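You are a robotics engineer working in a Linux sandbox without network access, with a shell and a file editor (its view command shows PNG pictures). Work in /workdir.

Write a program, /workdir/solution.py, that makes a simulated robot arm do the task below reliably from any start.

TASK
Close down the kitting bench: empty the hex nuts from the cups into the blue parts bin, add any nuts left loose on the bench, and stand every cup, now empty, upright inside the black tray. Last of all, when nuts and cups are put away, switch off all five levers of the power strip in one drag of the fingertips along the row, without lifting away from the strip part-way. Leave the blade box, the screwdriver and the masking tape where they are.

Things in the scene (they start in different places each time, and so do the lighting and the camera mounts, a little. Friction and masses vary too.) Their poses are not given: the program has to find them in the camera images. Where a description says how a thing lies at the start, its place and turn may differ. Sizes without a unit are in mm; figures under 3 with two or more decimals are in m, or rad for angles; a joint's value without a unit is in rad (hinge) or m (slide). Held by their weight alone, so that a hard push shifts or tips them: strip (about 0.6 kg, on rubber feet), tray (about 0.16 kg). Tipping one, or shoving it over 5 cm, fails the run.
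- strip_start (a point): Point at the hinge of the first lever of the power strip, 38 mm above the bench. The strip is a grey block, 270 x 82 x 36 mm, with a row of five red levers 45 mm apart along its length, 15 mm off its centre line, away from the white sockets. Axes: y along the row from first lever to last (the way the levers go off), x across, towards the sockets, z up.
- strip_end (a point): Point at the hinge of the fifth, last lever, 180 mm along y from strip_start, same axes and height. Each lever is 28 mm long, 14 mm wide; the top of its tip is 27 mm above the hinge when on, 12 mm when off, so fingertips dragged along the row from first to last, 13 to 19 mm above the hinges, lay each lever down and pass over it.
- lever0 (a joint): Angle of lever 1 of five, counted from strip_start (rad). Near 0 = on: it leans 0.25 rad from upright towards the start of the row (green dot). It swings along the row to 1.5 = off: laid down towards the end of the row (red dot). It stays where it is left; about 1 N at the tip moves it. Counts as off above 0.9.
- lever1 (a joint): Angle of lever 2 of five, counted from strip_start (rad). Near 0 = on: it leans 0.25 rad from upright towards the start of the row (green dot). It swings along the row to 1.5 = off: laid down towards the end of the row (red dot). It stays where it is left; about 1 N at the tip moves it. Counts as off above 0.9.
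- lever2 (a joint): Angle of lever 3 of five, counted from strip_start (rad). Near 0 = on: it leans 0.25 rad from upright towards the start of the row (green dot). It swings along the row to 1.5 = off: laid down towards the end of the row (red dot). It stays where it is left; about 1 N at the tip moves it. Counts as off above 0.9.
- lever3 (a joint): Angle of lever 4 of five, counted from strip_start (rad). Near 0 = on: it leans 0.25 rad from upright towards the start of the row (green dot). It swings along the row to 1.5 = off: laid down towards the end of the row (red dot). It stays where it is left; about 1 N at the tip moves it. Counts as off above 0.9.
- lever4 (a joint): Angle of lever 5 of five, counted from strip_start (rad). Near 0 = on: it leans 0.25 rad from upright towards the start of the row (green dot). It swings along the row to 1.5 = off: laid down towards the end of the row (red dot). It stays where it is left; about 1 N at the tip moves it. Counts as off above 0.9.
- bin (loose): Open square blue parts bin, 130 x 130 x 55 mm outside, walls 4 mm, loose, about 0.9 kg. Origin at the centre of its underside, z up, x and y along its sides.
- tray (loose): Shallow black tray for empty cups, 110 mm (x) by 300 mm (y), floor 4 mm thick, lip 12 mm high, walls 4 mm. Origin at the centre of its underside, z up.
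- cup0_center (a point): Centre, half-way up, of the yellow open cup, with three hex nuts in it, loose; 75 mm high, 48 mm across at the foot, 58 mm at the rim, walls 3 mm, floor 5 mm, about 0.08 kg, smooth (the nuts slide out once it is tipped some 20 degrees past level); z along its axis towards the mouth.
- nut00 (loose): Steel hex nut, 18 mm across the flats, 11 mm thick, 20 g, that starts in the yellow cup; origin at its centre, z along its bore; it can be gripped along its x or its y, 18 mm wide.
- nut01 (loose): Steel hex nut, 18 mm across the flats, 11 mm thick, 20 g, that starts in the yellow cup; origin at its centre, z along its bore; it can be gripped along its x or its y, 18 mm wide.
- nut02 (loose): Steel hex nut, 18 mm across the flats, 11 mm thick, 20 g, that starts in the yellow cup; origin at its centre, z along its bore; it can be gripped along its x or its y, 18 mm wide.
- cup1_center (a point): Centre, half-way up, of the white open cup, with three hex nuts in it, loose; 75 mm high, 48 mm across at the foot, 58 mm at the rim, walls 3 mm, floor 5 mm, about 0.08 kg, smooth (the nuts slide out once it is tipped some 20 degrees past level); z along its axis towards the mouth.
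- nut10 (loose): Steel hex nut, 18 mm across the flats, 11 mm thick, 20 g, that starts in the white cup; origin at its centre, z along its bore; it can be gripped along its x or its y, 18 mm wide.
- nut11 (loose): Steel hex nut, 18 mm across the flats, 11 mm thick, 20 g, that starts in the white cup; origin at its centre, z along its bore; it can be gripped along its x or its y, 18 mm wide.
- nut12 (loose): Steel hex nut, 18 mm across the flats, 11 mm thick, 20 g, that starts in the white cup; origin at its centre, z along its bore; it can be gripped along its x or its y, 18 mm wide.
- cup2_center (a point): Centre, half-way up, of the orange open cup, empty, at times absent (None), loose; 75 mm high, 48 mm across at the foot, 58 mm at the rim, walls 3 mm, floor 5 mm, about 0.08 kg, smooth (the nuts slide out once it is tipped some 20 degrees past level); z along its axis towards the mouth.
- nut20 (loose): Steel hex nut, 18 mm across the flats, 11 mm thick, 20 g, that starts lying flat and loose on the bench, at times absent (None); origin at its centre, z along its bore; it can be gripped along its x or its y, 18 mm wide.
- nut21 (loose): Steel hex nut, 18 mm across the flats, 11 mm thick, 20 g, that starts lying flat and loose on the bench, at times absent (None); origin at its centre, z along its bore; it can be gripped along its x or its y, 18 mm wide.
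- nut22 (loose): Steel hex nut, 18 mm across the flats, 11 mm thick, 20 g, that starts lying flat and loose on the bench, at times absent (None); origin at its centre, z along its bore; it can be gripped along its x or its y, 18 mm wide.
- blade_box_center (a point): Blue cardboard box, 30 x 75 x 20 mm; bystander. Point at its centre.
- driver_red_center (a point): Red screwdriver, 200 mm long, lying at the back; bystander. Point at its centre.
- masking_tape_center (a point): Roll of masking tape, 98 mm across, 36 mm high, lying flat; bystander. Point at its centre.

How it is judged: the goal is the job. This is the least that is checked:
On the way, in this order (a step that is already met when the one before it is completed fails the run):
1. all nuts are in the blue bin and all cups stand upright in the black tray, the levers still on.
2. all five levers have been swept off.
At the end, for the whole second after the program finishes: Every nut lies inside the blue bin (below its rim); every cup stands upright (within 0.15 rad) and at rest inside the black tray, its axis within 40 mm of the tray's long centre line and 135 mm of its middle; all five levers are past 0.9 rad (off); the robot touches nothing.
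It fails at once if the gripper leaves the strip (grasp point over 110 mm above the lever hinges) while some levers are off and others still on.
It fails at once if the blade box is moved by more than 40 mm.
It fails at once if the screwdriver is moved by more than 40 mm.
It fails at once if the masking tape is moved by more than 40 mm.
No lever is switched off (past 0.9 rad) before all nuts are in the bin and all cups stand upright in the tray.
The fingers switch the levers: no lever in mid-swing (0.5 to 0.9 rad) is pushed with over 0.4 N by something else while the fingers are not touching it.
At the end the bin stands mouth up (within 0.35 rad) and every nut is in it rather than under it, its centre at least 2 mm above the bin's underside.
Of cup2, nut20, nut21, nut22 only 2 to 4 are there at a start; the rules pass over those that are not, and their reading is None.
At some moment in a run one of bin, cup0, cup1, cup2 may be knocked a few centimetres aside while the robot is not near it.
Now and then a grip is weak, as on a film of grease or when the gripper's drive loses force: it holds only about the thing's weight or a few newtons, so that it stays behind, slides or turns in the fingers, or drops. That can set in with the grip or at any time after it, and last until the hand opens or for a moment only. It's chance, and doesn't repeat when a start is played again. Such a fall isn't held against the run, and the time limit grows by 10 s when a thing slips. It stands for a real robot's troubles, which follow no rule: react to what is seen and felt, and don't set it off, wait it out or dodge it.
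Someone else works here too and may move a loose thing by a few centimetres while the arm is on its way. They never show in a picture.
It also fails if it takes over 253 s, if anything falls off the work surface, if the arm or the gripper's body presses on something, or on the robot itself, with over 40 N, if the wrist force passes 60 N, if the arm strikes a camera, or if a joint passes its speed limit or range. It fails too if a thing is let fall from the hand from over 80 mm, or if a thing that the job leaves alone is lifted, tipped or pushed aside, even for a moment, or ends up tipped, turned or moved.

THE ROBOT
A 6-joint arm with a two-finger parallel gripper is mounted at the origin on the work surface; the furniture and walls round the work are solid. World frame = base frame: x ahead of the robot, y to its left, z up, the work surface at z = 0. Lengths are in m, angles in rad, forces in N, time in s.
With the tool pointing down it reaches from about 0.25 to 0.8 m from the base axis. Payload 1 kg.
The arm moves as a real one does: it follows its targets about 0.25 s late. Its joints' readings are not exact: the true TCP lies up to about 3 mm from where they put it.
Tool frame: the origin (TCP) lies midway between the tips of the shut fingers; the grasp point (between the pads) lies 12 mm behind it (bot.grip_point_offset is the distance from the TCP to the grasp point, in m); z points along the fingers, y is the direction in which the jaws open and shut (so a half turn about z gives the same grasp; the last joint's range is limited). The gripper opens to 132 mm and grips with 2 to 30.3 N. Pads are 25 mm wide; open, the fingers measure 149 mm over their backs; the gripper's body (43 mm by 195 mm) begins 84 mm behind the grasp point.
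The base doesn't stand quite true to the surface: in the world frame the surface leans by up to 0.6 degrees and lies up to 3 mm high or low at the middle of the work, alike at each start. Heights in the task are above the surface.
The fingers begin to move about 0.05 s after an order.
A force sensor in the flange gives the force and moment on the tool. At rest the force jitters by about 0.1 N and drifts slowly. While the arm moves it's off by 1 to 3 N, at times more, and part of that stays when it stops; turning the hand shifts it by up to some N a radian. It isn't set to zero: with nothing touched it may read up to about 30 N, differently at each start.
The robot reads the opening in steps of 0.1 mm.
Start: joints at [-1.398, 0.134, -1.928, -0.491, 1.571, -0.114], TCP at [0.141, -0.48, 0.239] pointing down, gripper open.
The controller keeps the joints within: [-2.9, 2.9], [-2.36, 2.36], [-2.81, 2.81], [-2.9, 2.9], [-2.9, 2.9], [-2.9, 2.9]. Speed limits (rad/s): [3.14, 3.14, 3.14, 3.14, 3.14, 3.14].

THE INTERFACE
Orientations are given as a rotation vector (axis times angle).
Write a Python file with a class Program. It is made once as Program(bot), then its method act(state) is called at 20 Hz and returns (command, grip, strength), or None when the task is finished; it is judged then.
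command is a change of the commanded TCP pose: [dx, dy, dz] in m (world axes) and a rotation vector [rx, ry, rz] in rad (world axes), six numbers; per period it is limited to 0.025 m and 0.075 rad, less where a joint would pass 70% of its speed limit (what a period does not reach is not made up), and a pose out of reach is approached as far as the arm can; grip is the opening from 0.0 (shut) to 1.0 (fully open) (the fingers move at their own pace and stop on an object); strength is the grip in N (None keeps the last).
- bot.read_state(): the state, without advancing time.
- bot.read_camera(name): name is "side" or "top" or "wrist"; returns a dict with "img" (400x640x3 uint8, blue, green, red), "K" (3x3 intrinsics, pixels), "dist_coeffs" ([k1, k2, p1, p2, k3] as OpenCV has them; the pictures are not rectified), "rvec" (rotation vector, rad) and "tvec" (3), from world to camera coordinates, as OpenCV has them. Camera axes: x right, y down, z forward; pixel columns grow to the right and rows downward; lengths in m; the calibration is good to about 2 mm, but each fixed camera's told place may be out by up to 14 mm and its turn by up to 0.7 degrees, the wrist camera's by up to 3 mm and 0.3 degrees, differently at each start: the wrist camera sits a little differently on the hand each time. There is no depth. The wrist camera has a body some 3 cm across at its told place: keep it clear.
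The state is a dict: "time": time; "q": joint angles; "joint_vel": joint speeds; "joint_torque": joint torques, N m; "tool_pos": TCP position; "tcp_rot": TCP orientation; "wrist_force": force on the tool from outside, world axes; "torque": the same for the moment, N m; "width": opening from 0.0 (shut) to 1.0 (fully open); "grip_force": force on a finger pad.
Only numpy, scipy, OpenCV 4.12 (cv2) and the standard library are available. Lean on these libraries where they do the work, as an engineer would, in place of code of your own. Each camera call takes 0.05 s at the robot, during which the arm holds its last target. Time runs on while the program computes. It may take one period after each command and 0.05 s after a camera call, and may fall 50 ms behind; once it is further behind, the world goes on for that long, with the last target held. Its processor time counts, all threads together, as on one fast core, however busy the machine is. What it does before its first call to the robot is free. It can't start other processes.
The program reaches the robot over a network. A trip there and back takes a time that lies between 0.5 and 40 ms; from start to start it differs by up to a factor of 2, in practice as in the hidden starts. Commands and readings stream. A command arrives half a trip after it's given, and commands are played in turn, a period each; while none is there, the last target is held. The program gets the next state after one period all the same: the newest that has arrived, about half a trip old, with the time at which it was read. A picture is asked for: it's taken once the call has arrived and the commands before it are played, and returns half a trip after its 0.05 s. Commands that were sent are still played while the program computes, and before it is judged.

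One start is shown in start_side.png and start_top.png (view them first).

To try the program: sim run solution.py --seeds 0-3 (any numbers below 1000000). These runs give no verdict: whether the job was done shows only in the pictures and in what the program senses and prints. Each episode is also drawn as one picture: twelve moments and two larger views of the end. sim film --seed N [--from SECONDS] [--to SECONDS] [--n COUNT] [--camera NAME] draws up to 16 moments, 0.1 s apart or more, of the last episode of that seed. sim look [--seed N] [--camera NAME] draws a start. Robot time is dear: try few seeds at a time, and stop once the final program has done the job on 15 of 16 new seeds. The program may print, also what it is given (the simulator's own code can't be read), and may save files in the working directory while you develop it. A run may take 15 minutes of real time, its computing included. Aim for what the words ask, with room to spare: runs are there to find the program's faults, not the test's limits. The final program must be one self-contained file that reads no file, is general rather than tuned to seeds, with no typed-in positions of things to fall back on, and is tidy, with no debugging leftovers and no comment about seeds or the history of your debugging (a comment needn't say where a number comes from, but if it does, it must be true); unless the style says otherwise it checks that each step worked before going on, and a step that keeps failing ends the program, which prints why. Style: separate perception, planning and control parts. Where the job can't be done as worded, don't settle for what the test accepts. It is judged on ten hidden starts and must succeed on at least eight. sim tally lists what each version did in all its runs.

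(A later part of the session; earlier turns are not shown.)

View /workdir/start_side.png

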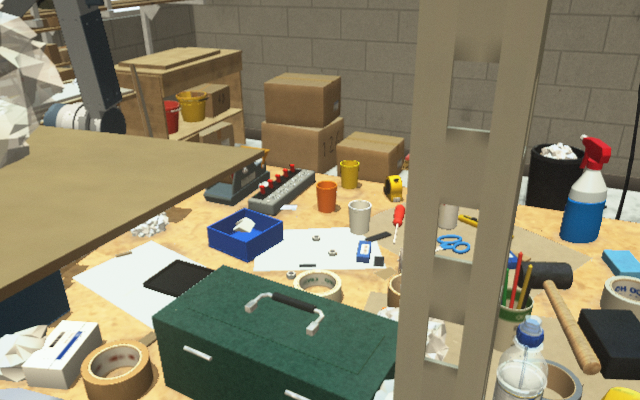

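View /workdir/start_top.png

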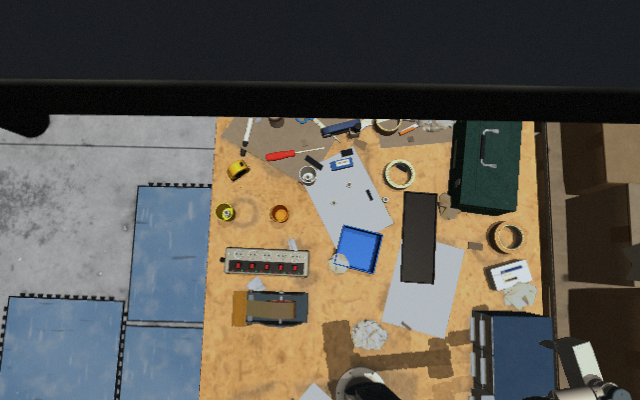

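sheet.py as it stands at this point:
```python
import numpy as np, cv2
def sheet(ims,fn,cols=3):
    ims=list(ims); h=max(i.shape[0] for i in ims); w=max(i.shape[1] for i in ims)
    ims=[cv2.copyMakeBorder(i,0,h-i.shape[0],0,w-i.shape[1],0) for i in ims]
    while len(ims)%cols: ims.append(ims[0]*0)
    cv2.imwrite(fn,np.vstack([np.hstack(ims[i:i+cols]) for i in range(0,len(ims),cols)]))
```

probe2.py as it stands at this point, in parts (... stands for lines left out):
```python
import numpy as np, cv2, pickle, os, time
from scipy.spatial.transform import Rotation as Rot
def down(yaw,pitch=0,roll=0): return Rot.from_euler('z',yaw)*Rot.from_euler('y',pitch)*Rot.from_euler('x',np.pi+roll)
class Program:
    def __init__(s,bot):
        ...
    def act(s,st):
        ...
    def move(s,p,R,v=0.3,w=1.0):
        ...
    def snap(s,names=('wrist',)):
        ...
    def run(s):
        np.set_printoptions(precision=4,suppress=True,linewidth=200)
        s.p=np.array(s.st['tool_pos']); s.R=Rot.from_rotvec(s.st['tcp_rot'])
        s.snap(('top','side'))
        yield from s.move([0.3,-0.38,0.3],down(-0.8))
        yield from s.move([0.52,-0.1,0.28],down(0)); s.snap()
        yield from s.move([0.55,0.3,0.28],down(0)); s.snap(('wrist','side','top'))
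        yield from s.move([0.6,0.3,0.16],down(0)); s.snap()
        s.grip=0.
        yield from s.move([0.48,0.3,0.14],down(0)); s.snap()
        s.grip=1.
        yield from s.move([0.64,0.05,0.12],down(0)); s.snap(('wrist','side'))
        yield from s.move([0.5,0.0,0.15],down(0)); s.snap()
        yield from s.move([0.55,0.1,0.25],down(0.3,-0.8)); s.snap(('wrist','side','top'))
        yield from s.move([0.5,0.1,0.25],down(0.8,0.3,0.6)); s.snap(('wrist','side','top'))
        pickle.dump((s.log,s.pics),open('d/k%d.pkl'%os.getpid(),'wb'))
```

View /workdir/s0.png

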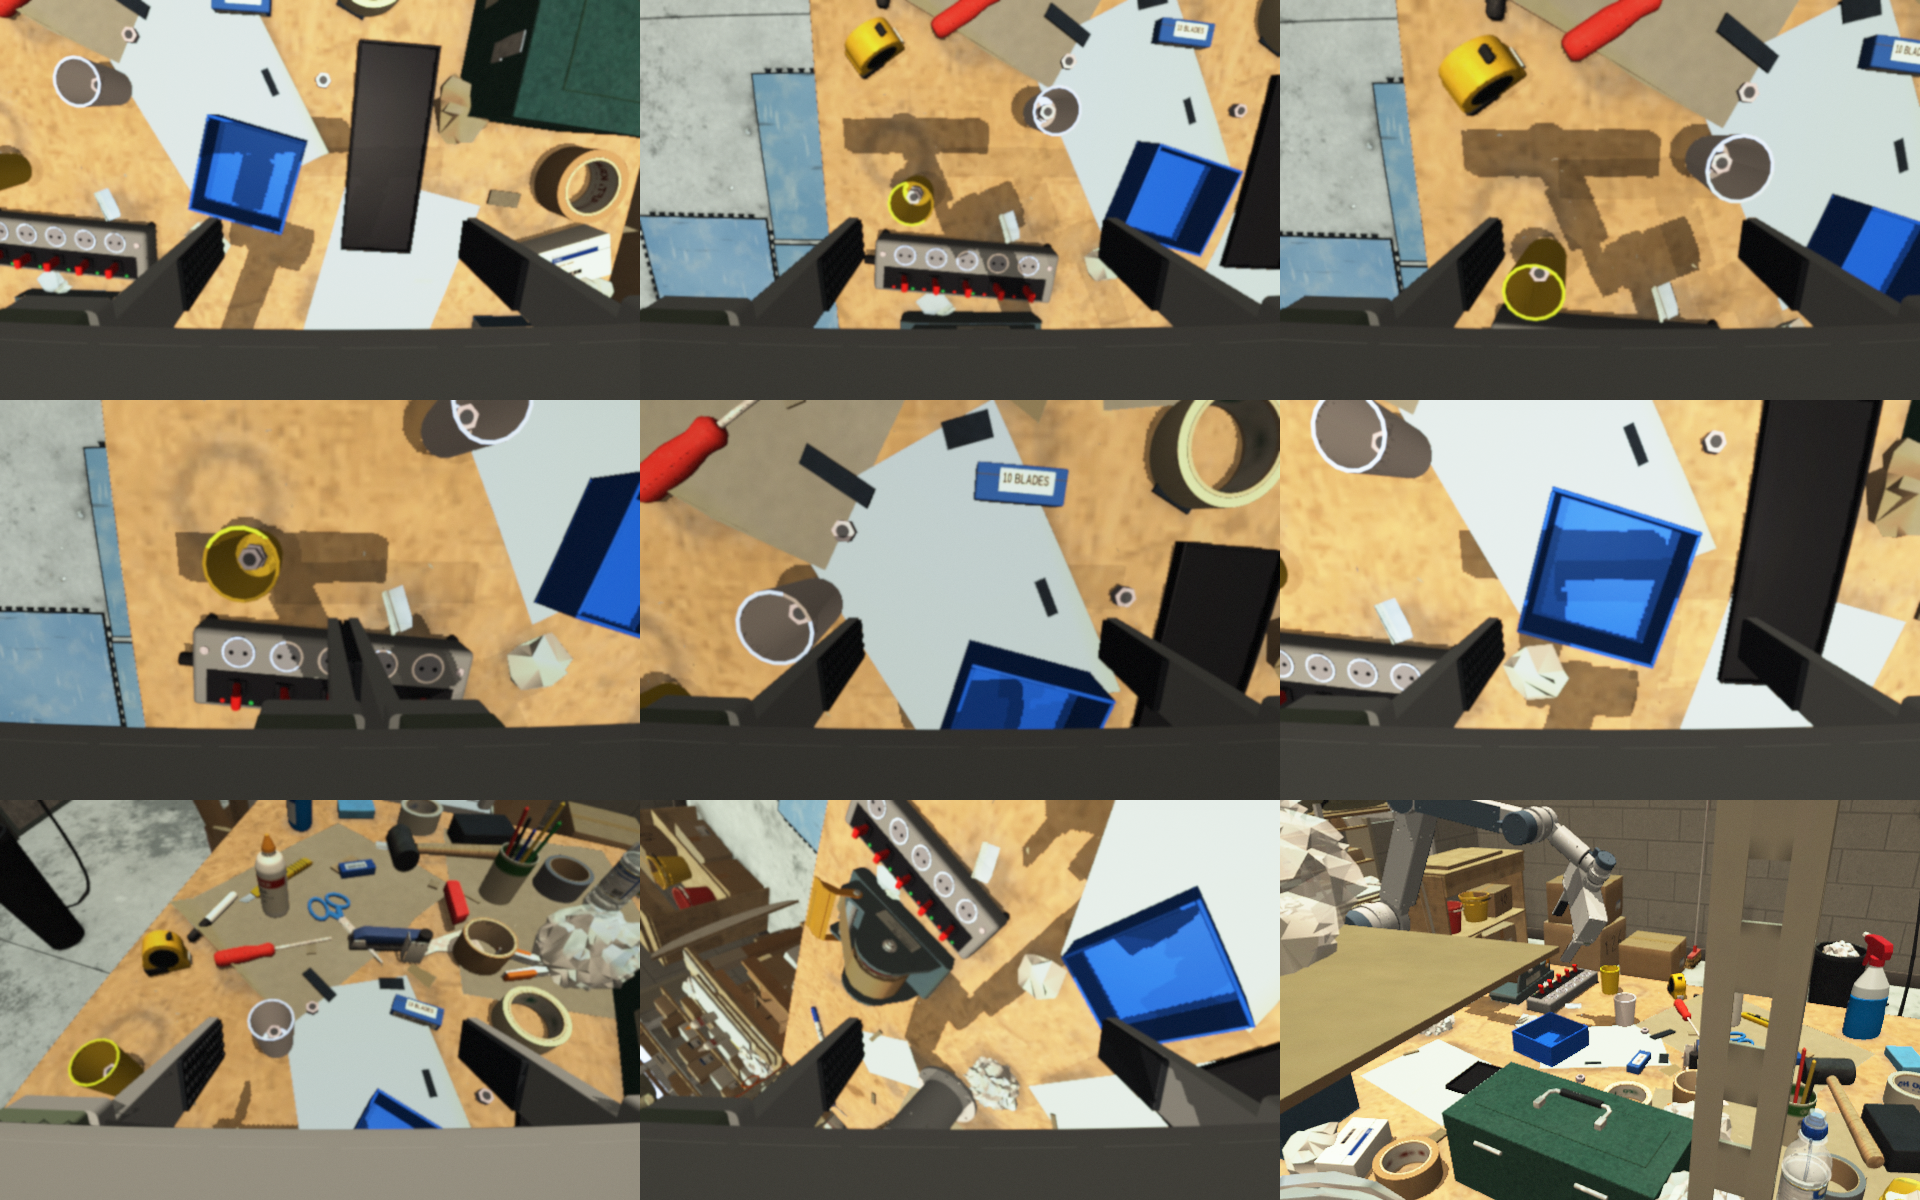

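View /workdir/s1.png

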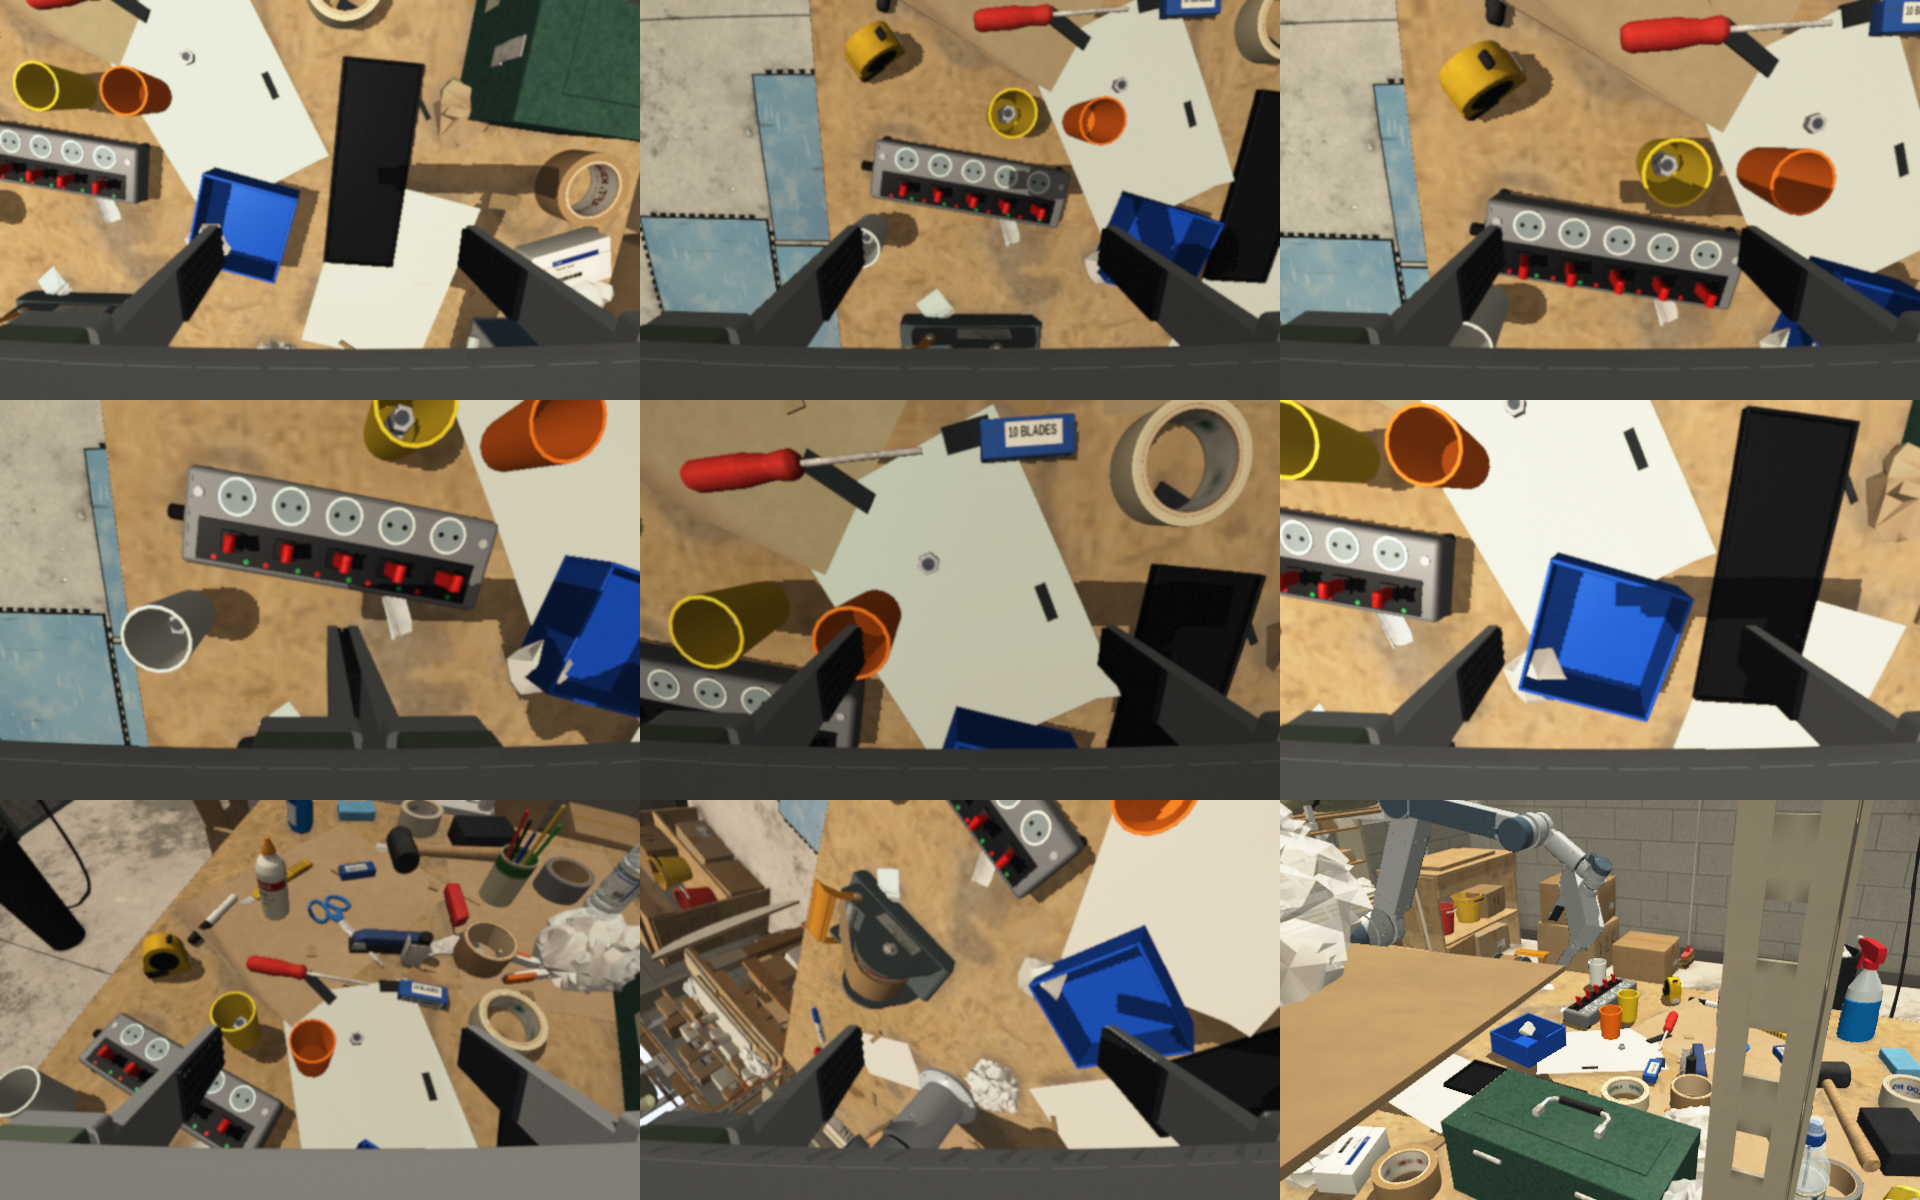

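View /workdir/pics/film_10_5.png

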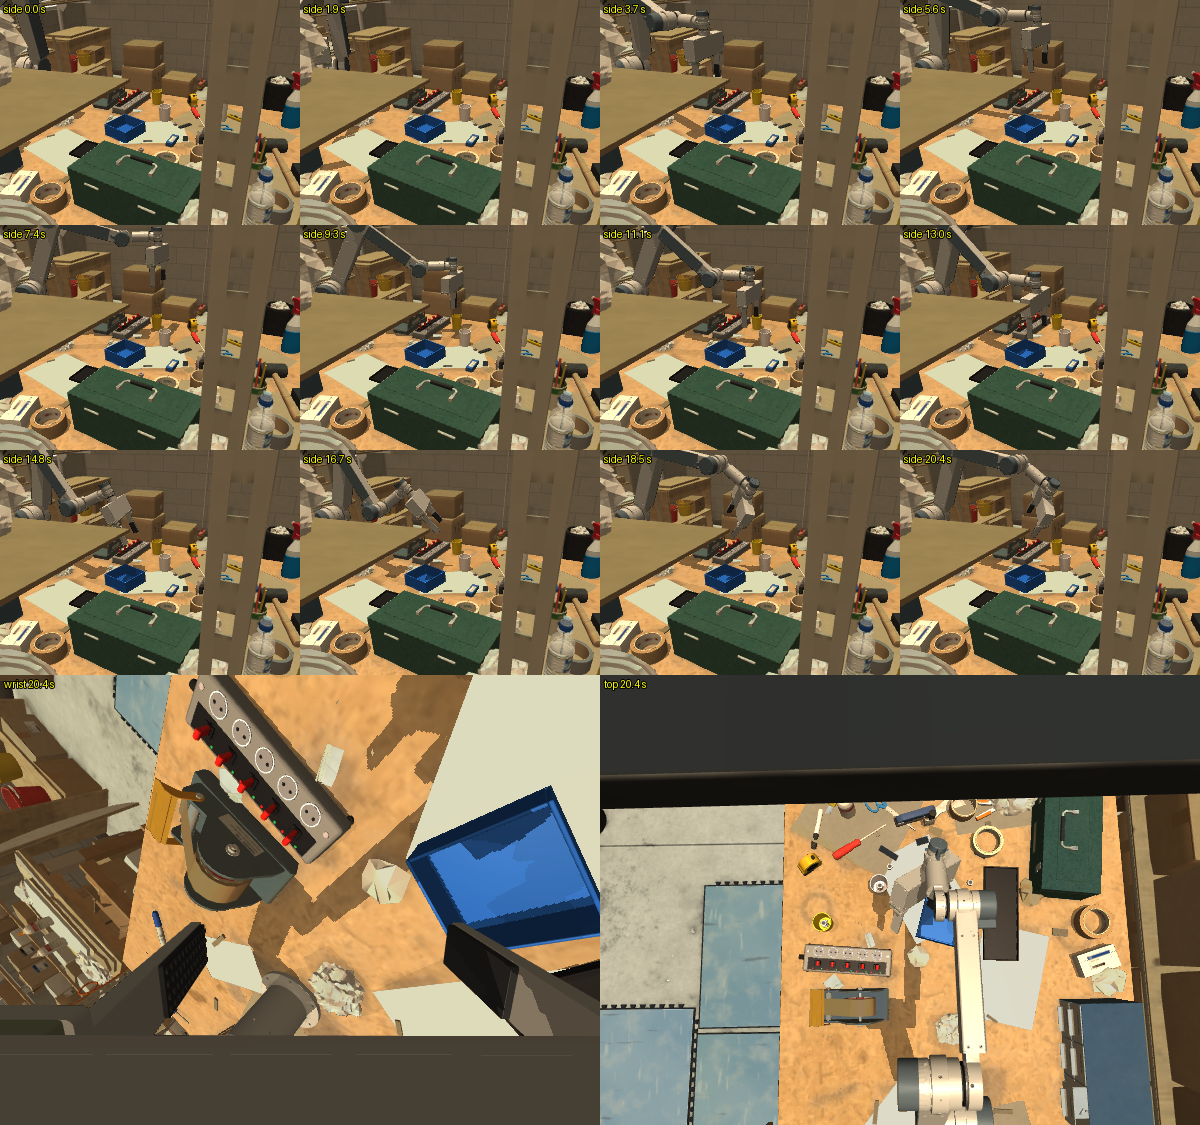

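```bash
cd /workdir; cat > fitk.py <<'E'
import pickle,numpy as np,cv2
from scipy.spatial.transform import Rotation as Rot
from scipy.optimize import least_squares
np.set_printoptions(precision=5,suppress=True,linewidth=200)
l,p=pickle.load(open('d/k1063.pkl','rb'))
Q=np.array([s['q'] for s in l]);P=np.array([s['tool_pos'] for s in l]);R=Rot.from_rotvec([s['tcp_rot'] for s in l])
import itertools
E=np.eye(3)
best=[]
for ax in itertools.product([E[1],-E[1]],[E[1],-E[1]],[E[1],-E[1]],list(E)+list(-E),list(E)+list(-E)):
    A=[E[2]]+list(ax); M=Rot.identity()
    for i in range(6): M=M*Rot.from_rotvec(np.outer(Q[:,i],A[i]))
    D=M.inv()*R; best.append(((D*D.mean().inv()).magnitude().max(),A,D.mean().as_matrix()))
best.sort(key=lambda b:b[0]); print(best[0],best[1][0])
A=best[0][1]; M=Rot.identity(len(Q)); cols=[M.as_matrix()]
for i in range(6): M=M*Rot.from_rotvec(np.outer(Q[:,i],A[i])); cols.append(M.as_matrix())
X=np.concatenate(cols,2).reshape(-1,21); x=np.linalg.lstsq(X,P.ravel(),rcond=1e-6)[0]
print(x.reshape(7,3),abs(X@x-P.ravel()).max())
for f in ('d/k1063.pkl','d/k1064.pkl'):
  l,p=pickle.load(open(f,'rb'))
  for c in p:
    if c['name']=='wrist':
        Rc=cv2.Rodrigues(np.array(c['rvec']))[0]; o=-Rc.T@c['tvec']; Rt=Rot.from_rotvec(c['st']['tcp_rot'])
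        print(Rt.inv().apply(o-c['st']['tool_pos']),(Rt.inv().as_matrix()@Rc.T).ravel())
for s in l[75:145]: print(round(s['time'],3),s.get('cmd',np.zeros(6))[1].round(4),s['tool_pos'],s['wrist_force'])
E
python3 fitk.py
```

```text
(np.float64(1.3065773236608868e-15), [array([0., 0., 1.]), array([0., 1., 0.]), array([-0., -1., -0.]), array([0., 1., 0.]), array([0., 0., 1.]), array([-0., -1., -0.])], array([[-0., -1., -0.],
       [-0.,  0., -1.],
       [ 1., -0., -0.]])) 0.37729865199818813
[[ 0.      -0.       0.12539]
 [-0.       0.01419  0.12539]
 [ 0.       0.01419  0.36287]
 [ 0.       0.01419  0.33133]
 [-0.       0.01419  0.07808]
 [-0.      -0.1078   0.07808]
 [ 0.      -0.1078  -0.     ]] 6.38378239159465e-16
[ 0.06637 -0.01386 -0.15588] [ 0.00032 -0.97011 -0.24266  1.       0.00034 -0.00005  0.00013 -0.24266  0.97011]
[ 0.06634 -0.01386 -0.15588] [ 0.00027 -0.97011 -0.24267  1.       0.00029 -0.00003  0.0001  -0.24267  0.97011]
[ 0.06638 -0.01379 -0.15582] [ 0.00019 -0.9701  -0.2427   1.       0.00021 -0.00006  0.00011 -0.2427   0.9701 ]
[ 0.06623 -0.01386 -0.15591] [ 0.00032 -0.97011 -0.24265  1.       0.00034 -0.00005  0.00013 -0.24265  0.97011]
[ 0.06637 -0.01376 -0.15588] [ 0.00018 -0.97011 -0.24267  1.       0.00021 -0.00011  0.00016 -0.24267  0.97011]
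[ 0.06628 -0.0138  -0.15593] [ 0.00021 -0.97013 -0.24259  1.       0.00023 -0.00007  0.00012 -0.24259  0.97013]
[ 0.06632 -0.01386 -0.15585] [ 0.0003  -0.97011 -0.24268  1.       0.00034 -0.00015  0.00023 -0.24268  0.97011]
[ 0.06636 -0.01381 -0.1559 ] [ 0.00024 -0.9701  -0.24272  1.       0.00027 -0.00006  0.00013 -0.24272  0.9701 ]
[ 0.06637 -0.01386 -0.15588] [ 0.00032 -0.97011 -0.24266  1.       0.00034 -0.00005  0.00013 -0.24266  0.97011]
[ 0.06634 -0.01386 -0.15588] [ 0.00027 -0.97011 -0.24267  1.       0.00029 -0.00004  0.0001  -0.24267  0.97011]
[ 0.06638 -0.01379 -0.15582] [ 0.00019 -0.9701  -0.2427   1.       0.00022 -0.00006  0.00011 -0.2427   0.9701 ]
[ 0.06623 -0.01386 -0.15591] [ 0.00032 -0.97011 -0.24265  1.       0.00034 -0.00005  0.00013 -0.24265  0.97011]
[ 0.06637 -0.01376 -0.15588] [ 0.00018 -0.97011 -0.24267  1.       0.00021 -0.00011  0.00016 -0.24267  0.97011]
[ 0.06628 -0.0138  -0.15593] [ 0.00021 -0.97013 -0.24259  1.       0.00023 -0.00007  0.00012 -0.24259  0.97013]
[ 0.06632 -0.01386 -0.15585] [ 0.00029 -0.97011 -0.24268  1.       0.00034 -0.00015  0.00022 -0.24268  0.97011]
[ 0.06636 -0.01381 -0.1559 ] [ 0.00024 -0.9701  -0.24272  1.       0.00027 -0.00007  0.00013 -0.24272  0.9701 ]
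3.883 0.0 [ 0.51842 -0.10165  0.28075] [ -1.39305  -2.85421 -21.13554]
3.933 0.0 [ 0.51884 -0.10134  0.2807 ] [ -1.00612  -3.02023 -21.31575]
3.983 0.0 [ 0.51914 -0.10113  0.28068] [ -0.99121  -2.95839 -21.51953]
4.033 0.0 [ 0.51937 -0.10097  0.28065] [ -0.70925  -3.59383 -21.88082]
4.083 0.0 [ 0.51954 -0.1008   0.28063] [ -0.60284  -3.7323  -21.53474]
4.133 0.0 [ 0.51966 -0.10069  0.2806 ] [ -0.902    -3.49155 -21.2768 ]
4.183 0.0 [ 0.51975 -0.1006   0.28057] [ -1.17387  -3.5232  -21.06253]
4.233 0.0007 [ 0.51982 -0.10052  0.28055] [ -1.34723  -3.51374 -21.0057 ]
4.358 0.0022 [ 0.51993 -0.10038  0.28051] [ -0.63354  -3.5547  -21.21944]
4.408 0.0035 [ 0.51996 -0.10034  0.2805 ] [ -0.47587  -3.46644 -20.90241]
4.458 0.0048 [ 0.51998 -0.10026  0.2805 ] [ -0.61018  -3.28438 -20.83404]
4.508 0.006 [ 0.52004 -0.09999  0.2805 ] [ -1.04894  -3.0253  -20.84467]
4.558 0.0071 [ 0.5202  -0.09924  0.28051] [ -0.34483  -3.22351 -20.90441]
4.608 0.0082 [ 0.5205  -0.09775  0.28053] [ -0.52077  -4.30203 -20.97927]
4.658 0.0091 [ 0.52098 -0.09533  0.28055] [ -0.93512  -3.83588 -21.2302 ]
4.708 0.01 [ 0.52164 -0.09186  0.28057] [ -0.47548  -4.84744 -21.00479]
4.758 0.0109 [ 0.52247 -0.08728  0.28061] [ -0.53327  -3.39053 -22.27503]
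4.808 0.0116 [ 0.52335 -0.08157  0.28051] [  0.32269  -2.61897 -22.61505]
4.858 0.0123 [ 0.52383 -0.07465  0.28009] [  0.21638  -3.98462 -22.99963]
4.908 0.0129 [ 0.52412 -0.06665  0.27976] [ -1.40349  -4.4504  -23.03899]
4.958 0.0134 [ 0.52457 -0.05775  0.2797 ] [ -2.25226  -4.09333 -23.18275]
5.008 0.0139 [ 0.52531 -0.04807  0.27982] [ -0.94642  -4.32963 -24.07568]
5.058 0.0142 [ 0.52616 -0.03761  0.2799 ] [ -1.57026  -4.26777 -22.88046]
5.108 0.0145 [ 0.52685 -0.02638  0.27991] [ -0.34047  -5.34092 -23.47383]
5.158 0.0148 [ 0.5273  -0.01444  0.2799 ] [ -1.33298  -4.41975 -21.84878]
5.208 0.0149 [ 0.52751 -0.00188  0.27991] [ -1.52307  -4.63269 -23.97191]
5.258 0.015 [0.52806 0.01118 0.28025] [ -0.06989  -3.3639  -21.51021]
5.308 0.015 [0.52916 0.02464 0.28073] [ -1.40079  -2.70558 -24.53817]
5.358 0.0149 [0.53053 0.03847 0.28115] [ -1.48213  -2.61524 -22.56705]
5.408 0.0148 [0.53189 0.05264 0.28141] [ -2.58543  -1.49722 -21.95164]
5.458 0.0145 [0.533   0.06706 0.28142] [ -1.71459  -4.55315 -22.65065]
5.508 0.0142 [0.53409 0.08166 0.28139] [ -3.78715  -3.44527 -22.5439 ]
5.558 0.0139 [0.53519 0.09636 0.28138] [ -3.14691  -1.75229 -21.15873]
5.608 0.0134 [0.53629 0.11109 0.2814 ] [ -1.70088  -2.29664 -21.39503]
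5.658 0.0129 [0.53738 0.12577 0.28143] [ -1.57026  -3.72607 -23.56411]
5.708 0.0123 [0.53844 0.14034 0.28146] [  0.8495   -4.32896 -21.80055]
5.758 0.0116 [0.53948 0.1547  0.28148] [  0.12918  -4.66254 -20.9156 ]
5.808 0.0109 [0.54048 0.1688  0.2815 ] [ -0.64394  -3.16019 -23.75219]
5.858 0.01 [0.54144 0.18256 0.28152] [ -1.62507  -5.56877 -21.96353]
5.908 0.0091 [0.54236 0.1959  0.28153] [ -0.59448  -5.09839 -21.25394]
5.958 0.0082 [0.54323 0.20875 0.28153] [ -2.55957  -2.37496 -22.78007]
6.008 0.0071 [0.54405 0.22102 0.28153] [ -1.33408  -3.12857 -22.75384]
6.058 0.006 [0.54481 0.23265 0.28152] [ -1.84708  -3.55263 -20.4867 ]
6.108 0.0048 [0.54551 0.24356 0.28151] [ -1.03353  -3.10814 -21.95059]
6.158 0.0035 [0.54615 0.25367 0.28149] [ -0.71933  -2.50515 -21.90399]
6.208 0.0022 [0.54671 0.26291 0.28147] [ -1.38191  -2.95981 -22.44218]
6.258 0.0007 [0.5472  0.2712  0.28143] [ -0.74352  -5.12351 -21.97659]
6.308 0.0 [0.54763 0.27837 0.28133] [ -0.6451   -2.94172 -22.6481 ]
6.358 0.0 [0.54814 0.28438 0.28122] [ -1.9717   -2.29429 -22.72167]
6.408 0.0 [0.54865 0.28917 0.28109] [ -1.36061  -3.11408 -22.38984]
6.458 0.0 [0.54905 0.2927  0.28093] [ -1.78779  -2.67121 -21.87679]
6.508 0.0 [0.54932 0.2951  0.28076] [ -1.72222  -3.77372 -21.95913]
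6.558 0.0 [0.5495  0.29664 0.28063] [ -0.83888  -3.75641 -22.4244 ]
6.608 0.0 [0.54964 0.2976  0.28058] [ -1.51909  -3.52519 -22.82719]
6.658 0.0 [0.54976 0.29821 0.28058] [ -1.63591  -3.56376 -22.19433]
6.708 0.0 [0.54987 0.29859 0.28061] [ -0.70221  -3.4446  -22.62216]
6.758 0.0 [0.54997 0.29883 0.28063] [ -0.52222  -3.37125 -22.51418]
6.808 0.0 [0.55003 0.29902 0.28064] [ -0.35201  -3.62884 -22.04326]
6.858 0.0 [0.55006 0.29917 0.28063] [ -0.68506  -3.25291 -21.97722]
6.908 0.0 [0.55007 0.2993  0.2806 ] [ -0.87055  -3.20183 -22.10383]
6.958 0.0 [0.55007 0.2994  0.28058] [ -0.68937  -2.99578 -22.06241]
7.008 0.0 [0.55007 0.29949 0.28056] [ -0.70399  -3.28939 -21.94388]
7.283 0.0 [0.55004 0.29972 0.2805 ] [ -1.47478  -3.36957 -21.93941]
7.333 0.0 [0.55004 0.29974 0.2805 ] [ -1.19073  -3.18106 -22.11884]
7.383 0.0 [0.55005 0.29974 0.28039] [ -1.10162  -3.21835 -21.84746]
7.433 0.0 [0.5501  0.29976 0.27972] [ -1.24624  -3.76433 -21.24841]
7.483 0.0 [0.55109 0.30019 0.27834] [ -1.70472  -3.39337 -21.92245]
7.533 0.0 [0.55336 0.30118 0.27584] [ -0.96418  -4.16029 -20.906  ]
7.583 0.0 [0.55632 0.30246 0.27122] [ -0.48333  -3.7913  -19.55   ]
7.633 0.0 [0.5595  0.30348 0.2636 ] [ -1.13646  -3.36129 -21.47467]
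```

```bash
cd /workdir; python3 - <<'E'
s=open('probe2.py').read()
h=s[:s.index("        yield from s.move([0.3,-0.38")]
open('probe3.py','w').write(h+'''        s.grip=0.
        yield from s.move([0.35,-0.35,0.3],down(-0.7),v=.45)
        for y in (-0.1,0.13,0.36):
            yield from s.move([0.6,y,0.29],down(0),v=.45); s.snap()
        pickle.dump((s.log,s.pics),open('d/s%d.pkl'%os.getpid(),'wb'))
''')
open('probe4.py','w').write(h+'''        s.grip=0.3
        yield from s.move([0.35,-0.35,0.3],down(-0.7),v=.45)
        for k,(x,y) in enumerate(((0.33,-0.22),(0.33,0.0),(0.67,0.02),(0.63,0.34),(0.5,0.47))):
            yield from s.move([x,y,0.13],down(0),v=.45)
            yield from s.move([x,y,0.014],down(0)); s.snap()
            f0=s.st['wrist_force'][2]; tr=[]
            for i in range(60):
                f=s.st['wrist_force'][2]-f0; tr.append((s.p[2]*1e3,s.st['tool_pos'][2]*1e3,f))
                if f>3: break
                s.p[2]-=.0005; yield np.array([0,0,-.0005,0,0,0]),s.grip,20
            for i in range(10):
                yield np.zeros(6),s.grip,20
                tr.append((s.p[2]*1e3,s.st['tool_pos'][2]*1e3,s.st['wrist_force'][2]-f0))
            print(np.array(tr[-16:]).T.round(1))
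            yield from s.move([x,y,0.13],down(0))
        for g in (1,0,.5):
            w=[]
            for i in range(30):
                yield np.zeros(6),g,20
                w.append((s.st['width']*132,s.st['grip_force']))
            print(np.array(w).T.round(1))
        pickle.dump((s.log,s.pics),open('d/t%d.pkl'%os.getpid(),'wb'))
''')
E
sim run probe4.py --seeds 5; sim run probe3.py --seeds 10-21 | grep -E "seed|peaks"| grep -v drawn
```

```text
seed 5: stopped at 6.82 s: the force at the wrist passed 60 N (6.82 s)
  peaks (forces smoothed over 0.04 s; joint_speed as a share of its limit): {'wrist_N': 60.28, 'joint_speed': 0.36}
  printed:
    1.69 [ 0.35 -0.35  0.3 ] [-0.0006 -0.0007  0.0005] [-0.0013 -0.001  -0.0017] [-0.9022  0.0511 -1.8179 -0.2998  1.5708 -0.2005] [  1.8468 -20.079   -3.5416]
    3.39 [ 0.33 -0.22  0.13] [ 0.0002 -0.0007  0.001 ] [-0.0008 -0.002  -0.0008] [-0.7329  0.1052 -2.3945 -0.931   1.5715 -0.7321] [  0.9761 -22.3666  -3.4993]
    4.64 [ 0.33  -0.22   0.014] [ 0.0003 -0.0004  0.0012] [-0.001  -0.0023  0.0002] [-0.7323  0.5574 -2.4499 -1.4388  1.5716 -0.7325] [  1.7717 -21.775   -2.8542]
seed 5 drawn, picture: /workdir/pics/film_11_5.png
1 run
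seed 10: ran (7.93 s)
  peaks (forces smoothed over 0.04 s; joint_speed as a share of its limit): {'wrist_N': 1.08, 'joint_speed': 0.26}
seed 11: ran (7.98 s)
  peaks (forces smoothed over 0.04 s; joint_speed as a share of its limit): {'wrist_N': 1.09, 'joint_speed': 0.26}
seed 12: ran (7.92 s)
  peaks (forces smoothed over 0.04 s; joint_speed as a share of its limit): {'wrist_N': 1.09, 'joint_speed': 0.26}
seed 13: ran (7.94 s)
  peaks (forces smoothed over 0.04 s; joint_speed as a share of its limit): {'wrist_N': 1.09, 'joint_speed': 0.26}
seed 14: ran (7.92 s)
  peaks (forces smoothed over 0.04 s; joint_speed as a share of its limit): {'wrist_N': 1.09, 'joint_speed': 0.26}
seed 15: ran (7.97 s)
  peaks (forces smoothed over 0.04 s; joint_speed as a share of its limit): {'wrist_N': 1.09, 'joint_speed': 0.26}
seed 16: ran (7.98 s)
  peaks (forces smoothed over 0.04 s; joint_speed as a share of its limit): {'wrist_N': 1.09, 'joint_speed': 0.26}
seed 17: ran (8.0 s)
  peaks (forces smoothed over 0.04 s; joint_speed as a share of its limit): {'wrist_N': 1.09, 'joint_speed': 0.26}
seed 18: ran (7.97 s)
  peaks (forces smoothed over 0.04 s; joint_speed as a share of its limit): {'wrist_N': 1.09, 'joint_speed': 0.26}
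seed 19: ran (7.97 s)
  peaks (forces smoothed over 0.04 s; joint_speed as a share of its limit): {'wrist_N': 1.08, 'joint_speed': 0.26}
seed 20: ran (7.95 s)
  peaks (forces smoothed over 0.04 s; joint_speed as a share of its limit): {'wrist_N': 1.09, 'joint_speed': 0.26}
seed 21: ran (7.97 s)
  peaks (forces smoothed over 0.04 s; joint_speed as a share of its limit): {'wrist_N': 1.09, 'joint_speed': 0.26}
```

```bash
cd /workdir; python3 - <<'E'
s=open('probe2.py').read()
h=s[:s.index("        yield from s.move([0.3,-0.38")]
open('probe4.py','w').write(h+'''        s.grip=0.3
        yield from s.move([0.35,-0.35,0.3],down(-0.7),v=.45)
        for k,(x,y,v) in enumerate(((0.33,-0.22,.00015),(0.67,0.02,.00015),(0.63,0.34,.00025),(0.5,0.47,.00025),(0.33,0.0,.0004))):
            yield from s.move([x,y,0.13],down(0),v=.45)
            yield from s.move([x,y,0.008],down(0)); s.snap()
            f0=s.st['wrist_force'][2]; tr=[]
            for i in range(160):
                f=s.st['wrist_force'][2]-f0; tr.append((s.p[2]*1e3,s.st['tool_pos'][2]*1e3,f))
                if f>2: break
                s.p[2]-=v; yield np.array([0,0,-v,0,0,0]),s.grip,20
            print(np.array(tr[-8:]).T.round(2)); tr=[]
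            s.p[2]+=.006; yield np.array([0,0,.006,0,0,0]),s.grip,20
            for i in range(8):
                tr.append((s.p[2]*1e3,s.st['tool_pos'][2]*1e3,s.st['wrist_force'][2]-f0))
                yield np.zeros(6),s.grip,20
            print(np.array(tr).T.round(2))
            yield from s.move([x,y,0.13],down(0))
        for g in (1,0,.5):
            w=[]
            for i in range(30):
                yield np.zeros(6),g,20
                w.append((s.st['width']*132,s.st['grip_force']))
            print(np.array(w).T.round(1))
        pickle.dump((s.log,s.pics),open('d/t%d.pkl'%os.getpid(),'wb'))
''')
E
sim run probe4.py --seeds 5
python3 -c "
import pickle,glob;from sheet import *
F=sorted(glob.glob('d/s*'))
sheet([pickle.load(open(f,'rb'))[1][3]['img'] for f in F],'s0.png')
"
```

View /workdir/s0.png

```text
seed 5: ran (42.9 s)
  peaks (forces smoothed over 0.04 s; joint_speed as a share of its limit): {'wrist_N': 36.37, 'joint_speed': 0.51}
  printed:
    1.69 [ 0.35 -0.35  0.3 ] [-0.0006 -0.0007  0.0005] [-0.0013 -0.001  -0.0017] [-0.9022  0.0511 -1.8179 -0.2998  1.5708 -0.2005] [  1.8468 -20.079   -3.5416]
    3.39 [ 0.33 -0.22  0.13] [ 0.0002 -0.0007  0.001 ] [-0.0008 -0.002  -0.0008] [-0.7329  0.1052 -2.3945 -0.931   1.5715 -0.7321] [  0.9761 -22.3666  -3.4993]
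    4.69 [ 0.33  -0.22   0.008] [ 0.0003 -0.0004  0.0012] [-0.001  -0.0024  0.0001] [-0.7323  0.5831 -2.448  -1.4628  1.5716 -0.7325] [  1.9975 -21.4108  -2.399 ]
    [[-1.15 -1.3  -1.45 -1.6  -1.75 -1.9  -2.05 -2.2 ]
     [ 0.12 -0.03 -0.18 -0.33 -0.48 -0.63 -0.78 -0.88]
     [-1.74 -1.69 -1.64 -1.57 -1.43 -1.33 -1.45  3.16]]
    [[ 3.8   3.8   3.8   3.8   3.8   3.8   3.8   3.8 ]
     [-0.9  -0.91 -0.91 -0.85 -0.54  0.32  1.42  2.39]
     [ 7.29 10.12  9.8  -0.78 -1.72 -1.31 -1.36 -1.42]]
    9.92 [ 0.33 -0.22  0.13] [-0.0002  0.0001 -0.0004] [ 0.0011 -0.0004  0.0001] [-0.7323  0.1075 -2.3965 -0.9328  1.5718 -0.7325] [  1.5683 -21.2079  -3.6062]
    11.97 [0.67 0.02 0.13] [-0.0002 -0.0007  0.0009] [-0.0002 -0.0018 -0.0004] [-0.0559  0.7014 -1.4503 -0.5828  1.5707 -0.0555] [  0.4765 -21.7077  -3.2689]
    13.27 [0.67  0.02  0.008] [ 0.0004 -0.0003  0.0013] [-0.0002 -0.0025  0.    ] [-0.0553  0.9219 -1.4835 -0.8371  1.5707 -0.0553] [  1.2651 -21.9611  -4.0702]
    [[-0.25 -0.4  -0.55 -0.7  -0.85 -1.   -1.15 -1.3 ]
     [ 0.96  0.81  0.67  0.53  0.39  0.25  0.11  0.07]
     [ 1.    0.84  0.45  0.23  0.48  0.37  0.38  3.48]]
    [[4.7  4.7  4.7  4.7  4.7  4.7  4.7  4.7 ]
     [0.07 0.07 0.07 0.07 0.07 0.13 0.57 1.53]
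     [3.55 3.85 3.6  3.98 3.02 0.62 1.44 1.31]]
    18.19 [0.67 0.02 0.13] [-0.0002 -0.0002 -0.0003] [-0.0001 -0.0003 -0.0002] [-0.0553  0.7035 -1.4498 -0.5829  1.5707 -0.0551] [  1.0047 -21.8208  -3.683 ]
    19.94 [0.63 0.34 0.13] [ 0.0003 -0.0011  0.0007] [-0.0001 -0.0017 -0.001 ] [ 0.4142  0.8131 -1.2412 -0.4851  1.57    0.4151] [  1.9807 -22.2921  -3.148 ]
    21.24 [0.63  0.34  0.008] [ 0.0004 -0.0001  0.0013] [ 0.0002 -0.0024 -0.0001] [ 0.4154  1.0133 -1.2764 -0.7211  1.57    0.4154] [  2.48   -22.0818  -2.5748]
    [[ 2.5   2.25  2.    1.75  1.5   1.25  1.    0.75]
     [ 3.93  3.66  3.38  3.1   2.83  2.55  2.27  2.1 ]
     [-0.36 -0.65 -0.89 -0.79 -0.55 -0.65 -0.55  2.97]]
    [[ 6.75  6.75  6.75  6.75  6.75  6.75  6.75  6.75]
     [ 2.09  2.09  2.09  2.09  2.09  2.12  2.18  2.51]
     [ 3.74  4.13  4.02  3.93  3.69  0.8  -0.41 -1.13]]
    24.52 [0.63 0.34 0.13] [-0.0001 -0.0004 -0.0003] [-0.0007 -0.0006 -0.0001] [ 0.4154  0.8148 -1.241  -0.4853  1.57    0.4154] [  0.7075 -22.1191  -4.1891]
    25.82 [0.5  0.47 0.13] [ 0.0008 -0.0009  0.0005] [ 0.     -0.0014 -0.0012] [ 0.6701  0.7402 -1.379  -0.5495  1.57    0.6713] [  0.8885 -21.8023  -3.3071]
    27.12 [0.5   0.47  0.008] [-0.0001 -0.0003  0.001 ] [ 0.     -0.0014 -0.0001] [ 0.6716  0.9518 -1.4157 -0.7978  1.57    0.6717] [  1.5221 -21.5135  -3.3672]
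    [[ 3.    2.75  2.5   2.25  2.    1.75  1.5   1.25]
     [ 4.72  4.47  4.23  3.99  3.76  3.52  3.28  3.14]
     [-0.27 -0.29 -0.77 -0.52 -0.51  0.06 -0.16  4.69]]
    [[ 7.25  7.25  7.25  7.25  7.25  7.25  7.25  7.25]
     [ 3.14  3.12  3.13  3.13  3.13  3.16  3.2   3.26]
     [ 5.12  7.49  7.31  7.14  7.34  4.39  1.08 -0.45]]
    30.29 [0.5  0.47 0.13] [-0.0002 -0.0004 -0.0003] [-0.001  -0.0008  0.0001] [ 0.6718  0.7409 -1.3801 -0.5502  1.5695  0.6717] [  1.6023 -21.1872  -3.3983]
    32.64 [0.33 0.   0.13] [0.0002 0.0002 0.0005] [-0.0002 -0.0014  0.001 ] [-0.1721 -0.0767 -2.5829 -0.9368  1.5708 -0.1731] [  1.1849 -21.7281  -3.4171]
    33.94 [0.33  0.    0.008] [ 0.0006 -0.0004  0.0014] [-0.0006 -0.0036 -0.0003] [-0.1738  0.5796 -2.6526 -1.6651  1.5709 -0.1736] [  1.8732 -21.9178  -2.7964]
    [[ 0.4  -0.   -0.4  -0.8  -1.2  -1.6  -2.   -2.4 ]
     [ 2.65  2.26  1.94  1.62  1.27  0.9   0.51  0.24]
     [-0.53 -0.85 -0.63 -0.52 -0.88 -1.19 -1.08  9.25]]
    [[ 3.6   3.6   3.6   3.6   3.6   3.6   3.6   3.6 ]
     [ 0.17  0.11  0.11  0.18  0.34  0.67  1.27  1.91]
     [21.95 32.42 31.92 19.13 -0.41 -0.73 -0.9   0.01]]
    37.08 [0.33 0.   0.13] [-0.0004 -0.0002 -0.0003] [ 0.0003  0.0002 -0.0002] [-0.1739 -0.0749 -2.5844 -0.9385  1.571  -0.1737] [  1.3907 -21.977   -4.2632]
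    [[ 39.6  41.3  49.4  60.1  71.8  83.7  95.8 107.9 120.  127.7 130.5 131.5 131.9 132.  132.  132.  132.  132.  132.  132.  132.  132.  132.  132.  132.  132.  132.  132.  132.  132. ]
     [  0.    0.    0.    0.    0.    0.    0.    0.    0.    0.    0.    0.    0.    0.    0.    0.    0.    0.    0.    0.    0.    0.    0.    0.    0.    0.    0.    0.    0.    0. ]]
    [[132.  130.3 122.1 111.5  99.9  87.9  75.8  63.8  51.7  39.6  27.4  15.3   5.6   2.    0.7   0.4   0.4   0.4   0.4   0.4   0.4   0.4   0.4   0.4   0.4   0.4   0.4   0.4   0.4   0.4]
     [  0.    0.    0.    0.    0.    0.    0.    0.    0.    0.    0.    0.    0.    0.    0.    0.    0.    0.    0.    0.    0.    0.    0.    0.    0.    0.    0.    0.    0.    0. ]]
    [[ 0.4  2.1 10.3 20.9 32.6 44.5 56.5 62.6 64.9 65.5 65.8 65.9 65.9 65.9 65.9 65.9 65.9 65.9 65.9 65.9 65.9 65.9 65.9 65.9 65.9 65.9 65.9 65.9 65.9 65.9]
     [ 0.   0.   0.   0.   0.   0.   0.   0.   0.   0.   0.   0.   0.   0.   0.   0.   0.   0.   0.   0.   0.   0.   0.   0.   0.   0.   0.   0.   0.   0. ]]
seed 5 drawn, picture: /workdir/pics/film_24_5.png
1 run
```

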